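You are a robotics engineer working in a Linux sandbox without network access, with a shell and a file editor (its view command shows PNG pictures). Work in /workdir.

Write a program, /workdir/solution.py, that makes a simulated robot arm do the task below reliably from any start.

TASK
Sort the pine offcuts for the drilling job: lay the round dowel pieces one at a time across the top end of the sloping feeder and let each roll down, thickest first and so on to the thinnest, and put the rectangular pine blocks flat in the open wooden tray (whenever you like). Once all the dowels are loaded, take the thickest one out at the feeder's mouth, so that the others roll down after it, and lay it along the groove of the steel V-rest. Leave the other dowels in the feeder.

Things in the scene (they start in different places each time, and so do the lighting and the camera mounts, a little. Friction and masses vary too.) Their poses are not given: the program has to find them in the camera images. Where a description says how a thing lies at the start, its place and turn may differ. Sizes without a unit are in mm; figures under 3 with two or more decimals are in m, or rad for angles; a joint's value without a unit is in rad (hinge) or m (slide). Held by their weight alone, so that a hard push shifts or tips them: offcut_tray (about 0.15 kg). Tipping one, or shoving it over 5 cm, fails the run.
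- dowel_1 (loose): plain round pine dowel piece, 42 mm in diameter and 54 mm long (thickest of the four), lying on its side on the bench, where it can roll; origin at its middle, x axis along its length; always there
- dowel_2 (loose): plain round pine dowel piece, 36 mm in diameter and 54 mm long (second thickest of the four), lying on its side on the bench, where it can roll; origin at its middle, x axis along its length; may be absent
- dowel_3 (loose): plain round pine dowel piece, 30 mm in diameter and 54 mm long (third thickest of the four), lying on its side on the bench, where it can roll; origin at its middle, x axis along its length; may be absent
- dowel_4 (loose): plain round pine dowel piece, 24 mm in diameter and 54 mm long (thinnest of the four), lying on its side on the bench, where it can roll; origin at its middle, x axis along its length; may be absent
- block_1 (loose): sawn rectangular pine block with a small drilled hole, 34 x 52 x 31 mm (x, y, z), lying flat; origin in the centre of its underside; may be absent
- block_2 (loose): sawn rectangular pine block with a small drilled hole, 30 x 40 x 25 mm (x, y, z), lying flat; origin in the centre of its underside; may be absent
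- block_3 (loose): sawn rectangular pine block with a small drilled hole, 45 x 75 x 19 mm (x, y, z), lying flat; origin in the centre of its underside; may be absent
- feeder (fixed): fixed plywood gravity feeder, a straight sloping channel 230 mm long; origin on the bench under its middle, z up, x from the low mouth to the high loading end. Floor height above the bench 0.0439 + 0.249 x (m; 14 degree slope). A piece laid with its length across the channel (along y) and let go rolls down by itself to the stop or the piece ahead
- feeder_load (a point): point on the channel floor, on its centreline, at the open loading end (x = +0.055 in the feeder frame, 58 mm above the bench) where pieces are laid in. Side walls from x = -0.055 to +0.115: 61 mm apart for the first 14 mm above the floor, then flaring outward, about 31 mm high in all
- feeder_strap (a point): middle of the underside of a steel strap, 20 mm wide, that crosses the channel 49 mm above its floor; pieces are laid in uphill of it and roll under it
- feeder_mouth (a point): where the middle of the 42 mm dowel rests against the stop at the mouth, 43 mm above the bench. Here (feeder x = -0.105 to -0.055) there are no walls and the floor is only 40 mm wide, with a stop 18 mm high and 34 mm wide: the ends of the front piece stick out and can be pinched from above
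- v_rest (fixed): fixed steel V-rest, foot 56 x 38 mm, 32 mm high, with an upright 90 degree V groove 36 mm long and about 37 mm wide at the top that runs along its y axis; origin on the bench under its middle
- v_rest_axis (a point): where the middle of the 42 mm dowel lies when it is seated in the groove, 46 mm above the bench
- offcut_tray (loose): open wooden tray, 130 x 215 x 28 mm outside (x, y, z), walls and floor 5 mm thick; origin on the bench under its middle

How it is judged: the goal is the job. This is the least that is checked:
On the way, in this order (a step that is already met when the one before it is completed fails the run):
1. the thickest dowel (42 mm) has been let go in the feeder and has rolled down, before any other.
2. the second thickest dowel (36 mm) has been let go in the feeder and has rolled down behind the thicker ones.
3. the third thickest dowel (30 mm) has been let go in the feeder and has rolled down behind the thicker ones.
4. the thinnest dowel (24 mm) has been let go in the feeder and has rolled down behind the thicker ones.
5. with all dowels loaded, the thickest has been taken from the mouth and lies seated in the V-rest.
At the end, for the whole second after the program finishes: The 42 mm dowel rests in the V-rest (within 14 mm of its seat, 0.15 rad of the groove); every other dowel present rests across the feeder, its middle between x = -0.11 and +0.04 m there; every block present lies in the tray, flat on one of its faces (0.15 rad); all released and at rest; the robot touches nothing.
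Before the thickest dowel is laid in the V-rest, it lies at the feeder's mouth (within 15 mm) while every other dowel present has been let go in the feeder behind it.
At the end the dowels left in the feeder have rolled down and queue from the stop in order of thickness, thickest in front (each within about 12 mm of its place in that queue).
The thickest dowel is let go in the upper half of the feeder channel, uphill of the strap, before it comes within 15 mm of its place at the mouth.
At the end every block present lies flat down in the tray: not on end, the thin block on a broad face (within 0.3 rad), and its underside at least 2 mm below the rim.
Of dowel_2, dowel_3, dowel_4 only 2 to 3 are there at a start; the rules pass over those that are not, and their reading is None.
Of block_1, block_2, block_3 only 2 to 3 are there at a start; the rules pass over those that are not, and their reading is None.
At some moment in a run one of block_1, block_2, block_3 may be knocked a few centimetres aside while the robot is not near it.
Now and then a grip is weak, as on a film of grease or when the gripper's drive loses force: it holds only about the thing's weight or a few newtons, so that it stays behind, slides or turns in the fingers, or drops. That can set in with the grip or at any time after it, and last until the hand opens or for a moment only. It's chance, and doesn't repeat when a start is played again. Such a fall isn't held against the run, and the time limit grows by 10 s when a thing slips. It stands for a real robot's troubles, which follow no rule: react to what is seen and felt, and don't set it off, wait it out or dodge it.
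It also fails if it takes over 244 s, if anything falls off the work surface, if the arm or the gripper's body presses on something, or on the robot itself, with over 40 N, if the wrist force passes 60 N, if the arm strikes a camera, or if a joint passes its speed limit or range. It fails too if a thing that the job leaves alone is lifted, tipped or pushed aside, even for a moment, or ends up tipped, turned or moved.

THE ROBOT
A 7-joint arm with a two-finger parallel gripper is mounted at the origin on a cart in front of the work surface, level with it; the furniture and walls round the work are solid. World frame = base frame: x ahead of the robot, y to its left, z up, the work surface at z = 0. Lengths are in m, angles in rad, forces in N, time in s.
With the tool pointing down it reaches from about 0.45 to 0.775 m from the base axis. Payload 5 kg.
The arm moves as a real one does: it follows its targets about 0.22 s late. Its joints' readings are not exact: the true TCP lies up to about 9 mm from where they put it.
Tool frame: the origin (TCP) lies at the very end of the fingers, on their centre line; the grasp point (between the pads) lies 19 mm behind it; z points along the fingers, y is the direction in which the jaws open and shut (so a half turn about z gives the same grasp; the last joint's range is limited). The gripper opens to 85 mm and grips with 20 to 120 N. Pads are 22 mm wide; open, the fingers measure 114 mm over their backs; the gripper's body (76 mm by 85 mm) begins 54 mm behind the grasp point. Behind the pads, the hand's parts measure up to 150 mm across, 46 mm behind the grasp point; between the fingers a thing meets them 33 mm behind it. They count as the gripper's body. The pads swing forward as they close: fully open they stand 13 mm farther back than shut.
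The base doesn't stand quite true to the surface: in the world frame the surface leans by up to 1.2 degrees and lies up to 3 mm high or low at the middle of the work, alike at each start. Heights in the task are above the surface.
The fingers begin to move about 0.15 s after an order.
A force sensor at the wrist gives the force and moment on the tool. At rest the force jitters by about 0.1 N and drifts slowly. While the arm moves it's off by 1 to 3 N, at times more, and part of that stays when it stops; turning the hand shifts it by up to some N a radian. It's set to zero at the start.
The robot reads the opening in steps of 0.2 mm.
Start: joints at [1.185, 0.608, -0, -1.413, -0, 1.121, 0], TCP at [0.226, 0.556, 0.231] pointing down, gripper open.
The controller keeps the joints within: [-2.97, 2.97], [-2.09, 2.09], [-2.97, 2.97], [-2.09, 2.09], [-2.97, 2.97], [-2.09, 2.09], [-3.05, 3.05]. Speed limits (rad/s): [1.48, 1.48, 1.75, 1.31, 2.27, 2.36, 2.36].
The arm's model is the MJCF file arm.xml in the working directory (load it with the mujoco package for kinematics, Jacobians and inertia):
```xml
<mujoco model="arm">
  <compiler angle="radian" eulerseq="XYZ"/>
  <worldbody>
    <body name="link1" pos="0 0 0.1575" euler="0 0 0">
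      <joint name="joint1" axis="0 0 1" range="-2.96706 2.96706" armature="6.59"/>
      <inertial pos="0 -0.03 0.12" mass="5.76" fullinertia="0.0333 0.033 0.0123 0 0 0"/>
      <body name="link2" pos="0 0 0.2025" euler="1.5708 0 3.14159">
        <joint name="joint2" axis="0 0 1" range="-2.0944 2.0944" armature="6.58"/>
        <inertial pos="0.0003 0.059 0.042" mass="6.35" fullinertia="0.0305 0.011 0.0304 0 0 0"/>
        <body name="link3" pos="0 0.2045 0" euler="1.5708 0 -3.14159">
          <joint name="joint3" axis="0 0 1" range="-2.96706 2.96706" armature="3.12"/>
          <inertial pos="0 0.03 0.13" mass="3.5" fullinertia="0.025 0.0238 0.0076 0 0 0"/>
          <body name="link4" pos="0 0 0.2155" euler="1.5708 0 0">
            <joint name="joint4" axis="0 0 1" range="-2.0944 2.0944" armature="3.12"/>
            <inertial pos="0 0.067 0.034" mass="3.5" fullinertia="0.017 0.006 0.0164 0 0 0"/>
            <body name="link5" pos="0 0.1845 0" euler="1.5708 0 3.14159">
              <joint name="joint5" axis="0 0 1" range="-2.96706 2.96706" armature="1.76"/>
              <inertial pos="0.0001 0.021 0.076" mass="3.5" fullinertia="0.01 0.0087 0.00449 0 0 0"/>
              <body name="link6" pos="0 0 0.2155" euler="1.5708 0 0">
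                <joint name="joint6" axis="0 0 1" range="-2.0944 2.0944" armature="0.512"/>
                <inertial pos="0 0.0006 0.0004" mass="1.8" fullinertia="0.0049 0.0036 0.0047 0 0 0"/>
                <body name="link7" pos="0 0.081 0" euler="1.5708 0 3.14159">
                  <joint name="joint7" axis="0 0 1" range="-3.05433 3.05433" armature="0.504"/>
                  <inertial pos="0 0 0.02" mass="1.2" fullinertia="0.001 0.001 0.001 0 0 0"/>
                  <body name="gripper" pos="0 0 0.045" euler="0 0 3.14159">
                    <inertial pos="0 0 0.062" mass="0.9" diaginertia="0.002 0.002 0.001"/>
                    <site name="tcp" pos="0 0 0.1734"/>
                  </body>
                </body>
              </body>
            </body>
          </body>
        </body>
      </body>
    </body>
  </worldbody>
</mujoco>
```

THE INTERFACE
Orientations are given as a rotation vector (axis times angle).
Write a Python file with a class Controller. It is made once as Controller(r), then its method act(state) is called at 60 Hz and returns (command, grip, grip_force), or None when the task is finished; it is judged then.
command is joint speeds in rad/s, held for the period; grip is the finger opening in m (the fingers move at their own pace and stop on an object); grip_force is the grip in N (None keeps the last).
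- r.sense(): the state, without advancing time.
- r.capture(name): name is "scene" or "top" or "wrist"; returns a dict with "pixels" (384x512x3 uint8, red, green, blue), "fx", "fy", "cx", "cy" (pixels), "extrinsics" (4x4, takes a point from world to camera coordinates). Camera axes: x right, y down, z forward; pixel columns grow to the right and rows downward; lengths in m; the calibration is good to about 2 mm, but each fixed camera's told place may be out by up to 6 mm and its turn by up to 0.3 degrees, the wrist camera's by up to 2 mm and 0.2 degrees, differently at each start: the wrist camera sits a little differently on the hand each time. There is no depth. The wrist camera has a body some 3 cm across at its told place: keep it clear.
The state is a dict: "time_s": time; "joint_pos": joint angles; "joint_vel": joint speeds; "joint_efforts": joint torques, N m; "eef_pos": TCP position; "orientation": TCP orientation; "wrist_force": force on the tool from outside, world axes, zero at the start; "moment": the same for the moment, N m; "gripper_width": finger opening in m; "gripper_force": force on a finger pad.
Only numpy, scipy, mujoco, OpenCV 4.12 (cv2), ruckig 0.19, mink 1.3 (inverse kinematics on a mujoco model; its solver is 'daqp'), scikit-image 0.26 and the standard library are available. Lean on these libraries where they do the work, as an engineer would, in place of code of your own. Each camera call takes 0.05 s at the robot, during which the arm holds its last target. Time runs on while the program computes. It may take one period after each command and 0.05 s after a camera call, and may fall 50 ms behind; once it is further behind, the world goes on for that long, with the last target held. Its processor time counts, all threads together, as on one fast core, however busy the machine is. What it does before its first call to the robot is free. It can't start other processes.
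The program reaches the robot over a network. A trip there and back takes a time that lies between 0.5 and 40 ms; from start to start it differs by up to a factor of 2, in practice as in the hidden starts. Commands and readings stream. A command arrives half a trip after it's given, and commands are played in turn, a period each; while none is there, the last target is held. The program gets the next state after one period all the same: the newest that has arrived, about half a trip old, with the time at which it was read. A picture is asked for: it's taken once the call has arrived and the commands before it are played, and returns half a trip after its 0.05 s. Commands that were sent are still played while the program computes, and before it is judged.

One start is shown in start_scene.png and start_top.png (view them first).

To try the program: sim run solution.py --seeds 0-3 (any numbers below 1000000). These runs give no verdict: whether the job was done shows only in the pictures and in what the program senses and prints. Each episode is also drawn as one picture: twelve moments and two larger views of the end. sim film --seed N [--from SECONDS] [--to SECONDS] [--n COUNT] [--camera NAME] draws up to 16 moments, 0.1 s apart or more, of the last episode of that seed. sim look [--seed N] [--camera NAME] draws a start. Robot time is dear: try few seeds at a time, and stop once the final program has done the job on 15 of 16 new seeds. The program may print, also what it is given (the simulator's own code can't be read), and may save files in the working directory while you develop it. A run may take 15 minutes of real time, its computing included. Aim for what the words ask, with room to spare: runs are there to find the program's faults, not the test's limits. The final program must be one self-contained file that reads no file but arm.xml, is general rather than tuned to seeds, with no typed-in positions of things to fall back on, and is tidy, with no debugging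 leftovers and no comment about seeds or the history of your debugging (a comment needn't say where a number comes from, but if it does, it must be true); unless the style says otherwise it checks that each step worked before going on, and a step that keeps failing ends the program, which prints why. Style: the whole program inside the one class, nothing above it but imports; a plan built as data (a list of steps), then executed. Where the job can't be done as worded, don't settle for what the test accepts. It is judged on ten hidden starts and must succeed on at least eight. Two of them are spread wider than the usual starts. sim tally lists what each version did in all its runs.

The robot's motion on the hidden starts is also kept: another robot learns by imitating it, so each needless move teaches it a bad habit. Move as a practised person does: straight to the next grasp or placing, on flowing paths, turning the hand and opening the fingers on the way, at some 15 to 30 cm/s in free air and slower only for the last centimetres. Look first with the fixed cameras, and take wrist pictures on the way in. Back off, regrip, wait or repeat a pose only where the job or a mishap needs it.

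```bash
cd /workdir; ls -la; sim --help; nproc; python -V
```

View /workdir/start_scene.png

View /workdir/start_top.png

```text
total 504
drwxr-xr-x  3 agent agent   4096 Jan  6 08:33 .
drwxr-xr-x 23 root  root    4096 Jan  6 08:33 ..
-rw-r--r--  1 agent agent   2247 Jan  1  1970 arm.xml
drwxr-xr-x  2 agent agent   4096 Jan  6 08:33 pics
-rw-r--r--  1 agent agent 255974 Jan  1  1970 start_scene.png
-rw-r--r--  1 agent agent 240224 Jan  1  1970 start_top.png
usage: sim [-h] {run,look,film,tally} ...

positional arguments:
  {run,look,film,tally}

options:
  -h, --help            show this help message and exit
4
Python 3.13.15
```

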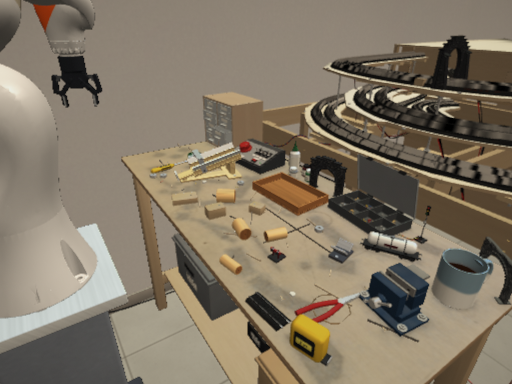

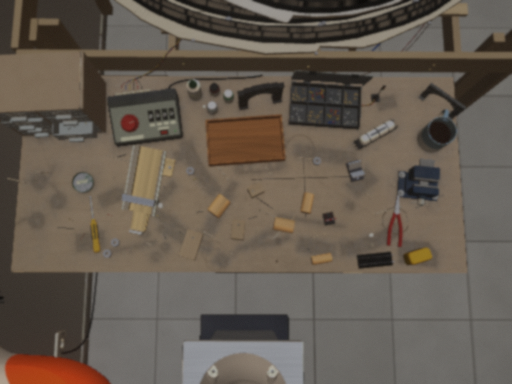

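```bash
cd /workdir; for c in run look film tally; do sim $c --help; done; ls pics; python -c "
import cv2
for n in ['scene','top']:
    a=cv2.imread(f'start_{n}.png');print(a.shape);cv2.imwrite(f'/tmp/{n}.png',cv2.resize(a,None,fx=3,fy=3,interpolation=cv2.INTER_CUBIC))"; pip list 2>/dev/null
```

View /tmp/top.png

View /tmp/scene.png

```text
usage: sim run [-h] [--seeds SEEDS] [--film] program

positional arguments:
  program

options:
  -h, --help     show this help message and exit
  --seeds SEEDS
  --film
usage: sim look [-h] [--seed SEED] [--camera CAMERA]

options:
  -h, --help       show this help message and exit
  --seed SEED
  --camera CAMERA
usage: sim film [-h] [--seed SEED] [--from START] [--to STOP] [--n N]
                [--camera CAMERA]

options:
  -h, --help       show this help message and exit
  --seed SEED
  --from START
  --to STOP
  --n N
  --camera CAMERA
usage: sim tally [-h] [program]

positional arguments:
  program

options:
  -h, --help  show this help message and exit
(384, 512, 3)
(384, 512, 3)
```

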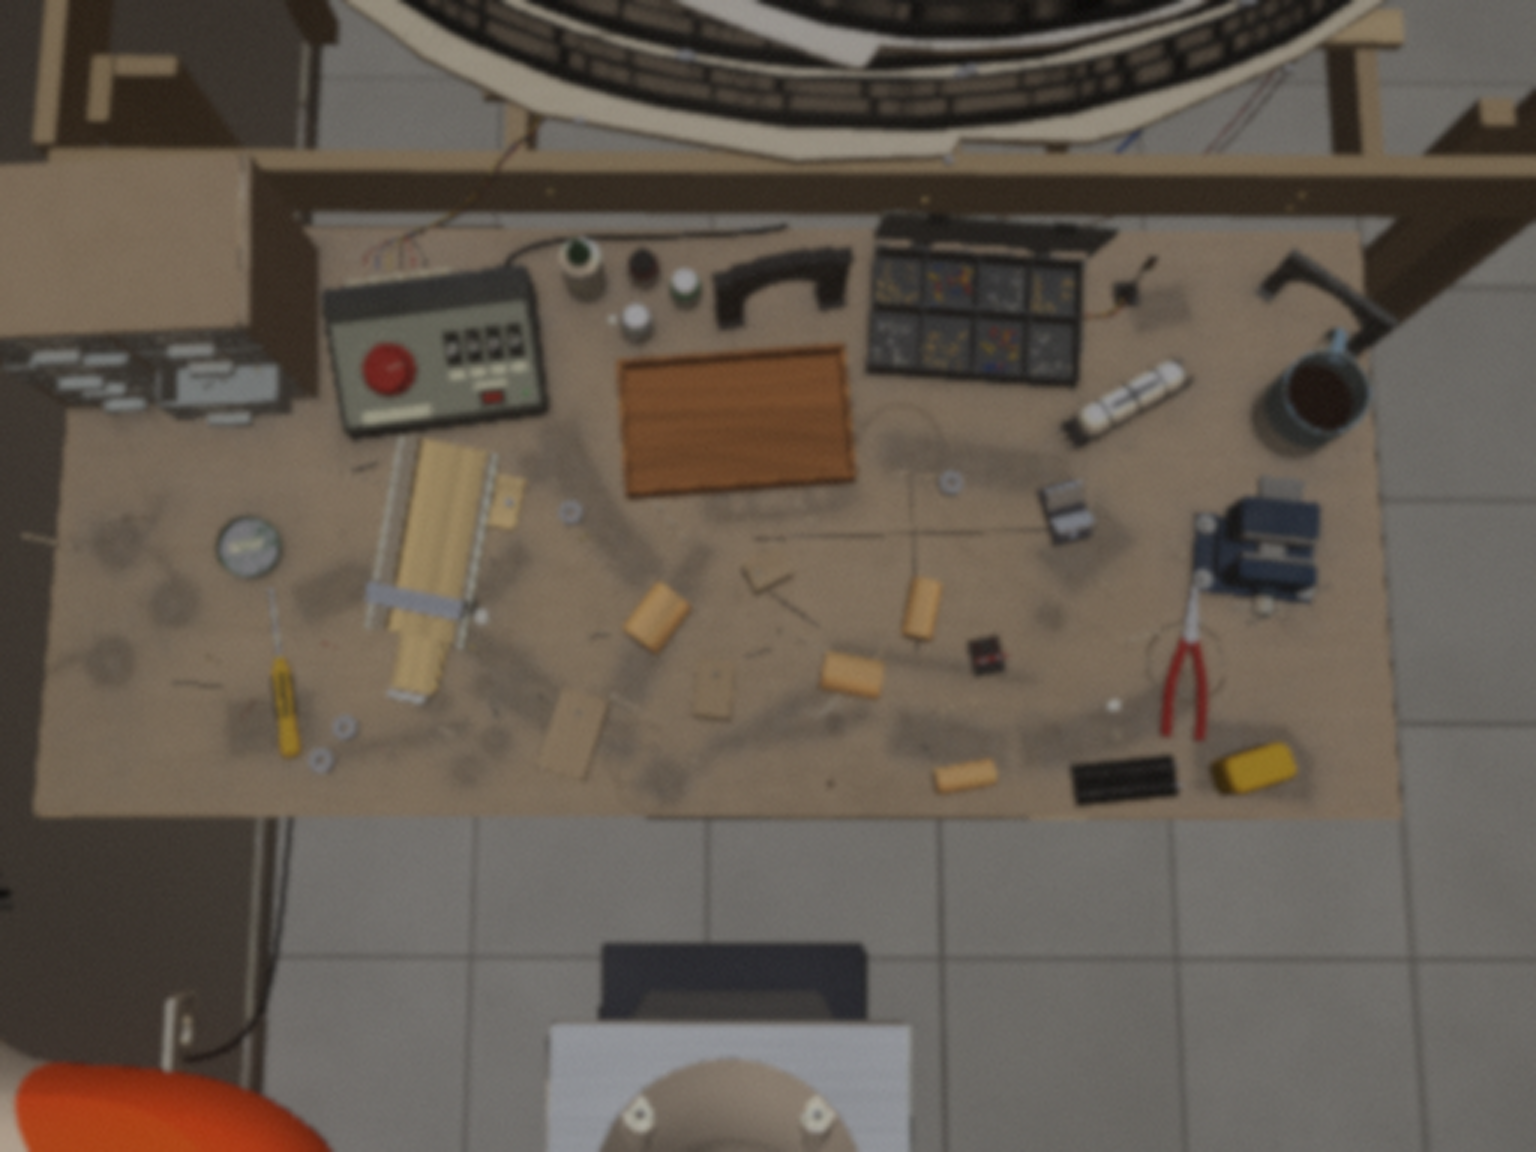

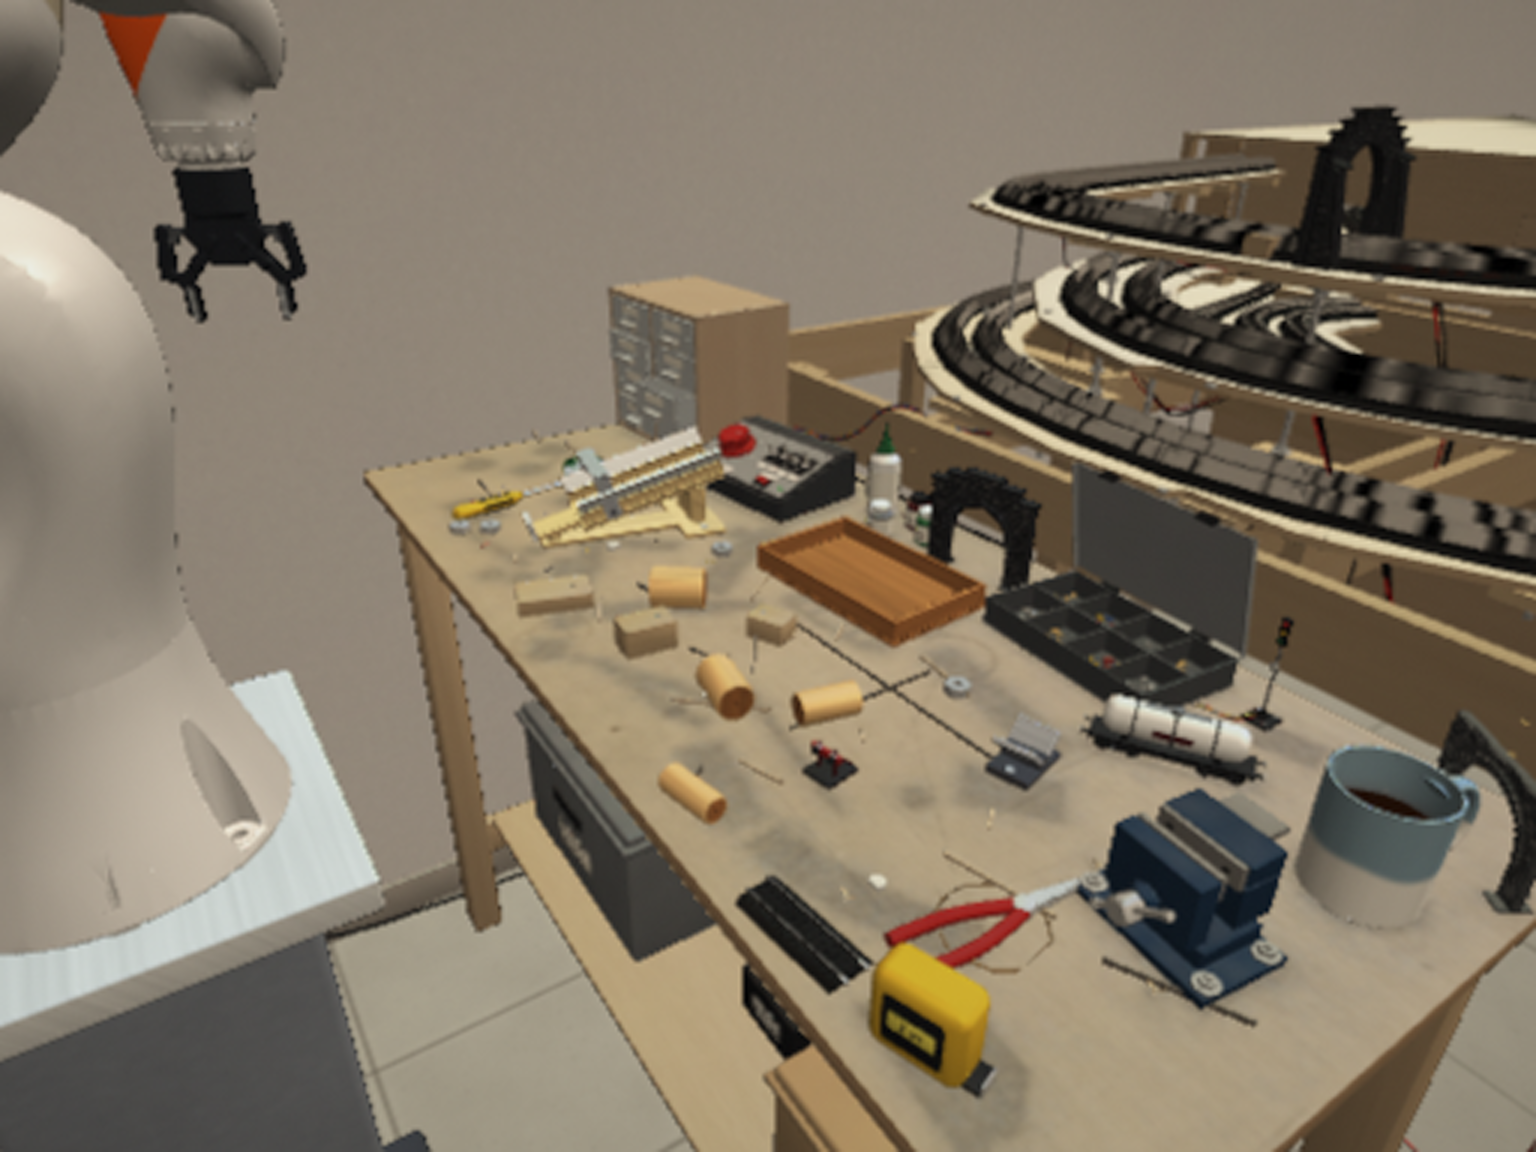

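```bash
cd /workdir; mkdir -p data dev; cat > dev/grab.py <<'E'
import numpy as np, pickle, time, os
class Controller:
    def __init__(s,r):
        s.r=r
        d={n:r.capture(n) for n in ['top','scene','wrist']}
        d['state']=r.sense()
        k=len(os.listdir('/workdir/data'))
        pickle.dump(d,open(f'/workdir/data/g{time.time():.3f}.pkl','wb'))
        np.set_printoptions(precision=4,suppress=True)
        for n in ['top','scene','wrist']:
            c=d[n];print(n,c['fx'],c['fy'],c['cx'],c['cy'],list(c));print(np.linalg.inv(c['extrinsics']))
        print(d['state'])
    def act(s,st): return None
E
time sim run dev/grab.py --seeds 0-1; sim look --seed 2 --camera top; ls pics data
```

```text
seed 0: ran (1.45 s)
  peaks (forces smoothed over 0.04 s; joint_speed as a share of its limit): {'wrist_N': 0.02, 'joint_speed': 0.0}
  printed:
    top 498.5347531029844 498.5347531029844 249.80873174004827 189.72157020370585 ['pixels', 'fx', 'fy', 'cx', 'cy', 'extrinsics']
    [[ 0.0026 -0.9872  0.1595  0.3346]
     [-1.     -0.003  -0.0022 -0.0083]
     [ 0.0027 -0.1595 -0.9872  1.3753]
     [ 0.      0.      0.      1.    ]]
    scene 335.2637090009175 335.2637090009175 253.84359730077563 194.1386128160029 ['pixels', 'fx', 'fy', 'cx', 'cy', 'extrinsics']
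    [[ 0.8356 -0.2519  0.4882  0.0654]
     [-0.5489 -0.3472  0.7603 -0.7472]
     [-0.022  -0.9033 -0.4284  0.4754]
     [ 0.      0.      0.      1.    ]]
    wrist 271.8352113986599 271.8352113986599 257.7223808371644 190.35475418720023 ['pixels', 'fx', 'fy', 'cx', 'cy', 'extrinsics']
    [[ 0.9262 -0.3625 -0.1034  0.2474]
     [-0.377  -0.8906 -0.2544  0.6218]
     [ 0.0001  0.2746 -0.9616  0.3738]
     [ 0.      0.      0.      1.    ]]
    {'time_s': 0.15, 'joint_pos': array([ 1.185 ,  0.6078,  0.    , -1.4132,  0.    ,  1.1206, -0.    ]), 'joint_vel': array([ 0.0013,  0.0013,  0.001 ,  0.0016, -0.0019, -0.0004,  0.0007]), 'joint_efforts': array([  0.4703, -58.4451,  -0.2514,  23.6883,  -0.5972,   0.0377,
            -0.0012]), 'eef_pos': array([0.2258, 0.5559, 0.2313]), 'orientation': array([-2.6061, -1.7544,  0.    ]), 'wrist_force': array([-0.0057,  0.0614, -0.0481]), 'moment': array([0.0034, 0.0014, 0.0001]), 'gripper_force': 0.0, 'gripper_width': 0.08531000000000001}
seed 1: ran (1.45 s)
  peaks (forces smoothed over 0.04 s; joint_speed as a share of its limit): {'wrist_N': 0.02, 'joint_speed': 0.0}
  printed:
    top 498.5347531029844 498.5347531029844 249.80873174004827 189.72157020370585 ['pixels', 'fx', 'fy', 'cx', 'cy', 'extrinsics']
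    [[-0.0192 -0.9906  0.1351  0.3344]
     [-0.9998  0.0184 -0.0071 -0.019 ]
     [ 0.0046 -0.1353 -0.9908  1.3708]
     [ 0.      0.      0.      1.    ]]
    scene 335.2637090009175 335.2637090009175 253.84359730077563 194.1386128160029 ['pixels', 'fx', 'fy', 'cx', 'cy', 'extrinsics']
    [[ 0.8343 -0.2331  0.4996  0.0816]
     [-0.5513 -0.3606  0.7524 -0.7289]
     [ 0.0048 -0.9031 -0.4294  0.4782]
     [ 0.      0.      0.      1.    ]]
    wrist 271.8352113986599 271.8352113986599 257.7223808371644 190.35475418720023 ['pixels', 'fx', 'fy', 'cx', 'cy', 'extrinsics']
    [[ 0.9262 -0.3625 -0.1034  0.2474]
     [-0.377  -0.8906 -0.2544  0.6218]
     [ 0.0001  0.2746 -0.9616  0.3738]
     [ 0.      0.      0.      1.    ]]
    {'time_s': 0.15, 'joint_pos': array([ 1.185 ,  0.6078, -0.    , -1.4132,  0.    ,  1.1206,  0.    ]), 'joint_vel': array([-0.0017, -0.0026,  0.0014, -0.0002, -0.001 , -0.001 ,  0.0008]), 'joint_efforts': array([  0.4766, -58.4491,  -0.2484,  23.6907,  -0.5988,   0.0448,
             0.0083]), 'eef_pos': array([0.2258, 0.5559, 0.2313]), 'orientation': array([ 2.6061,  1.7543, -0.    ]), 'wrist_force': array([ 0.0595, -0.0058,  0.0041]), 'moment': array([-0.0032, -0.0005,  0.0011]), 'gripper_force': 0.0, 'gripper_width': 0.08531000000000001}
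2 run
picture: /workdir/pics/look_1.png
data:
g1799224511.397.pkl
g1799224514.329.pkl

pics:
look_1.png

real	0m39.276s
user	0m0.038s
sys	0m0.021s
```

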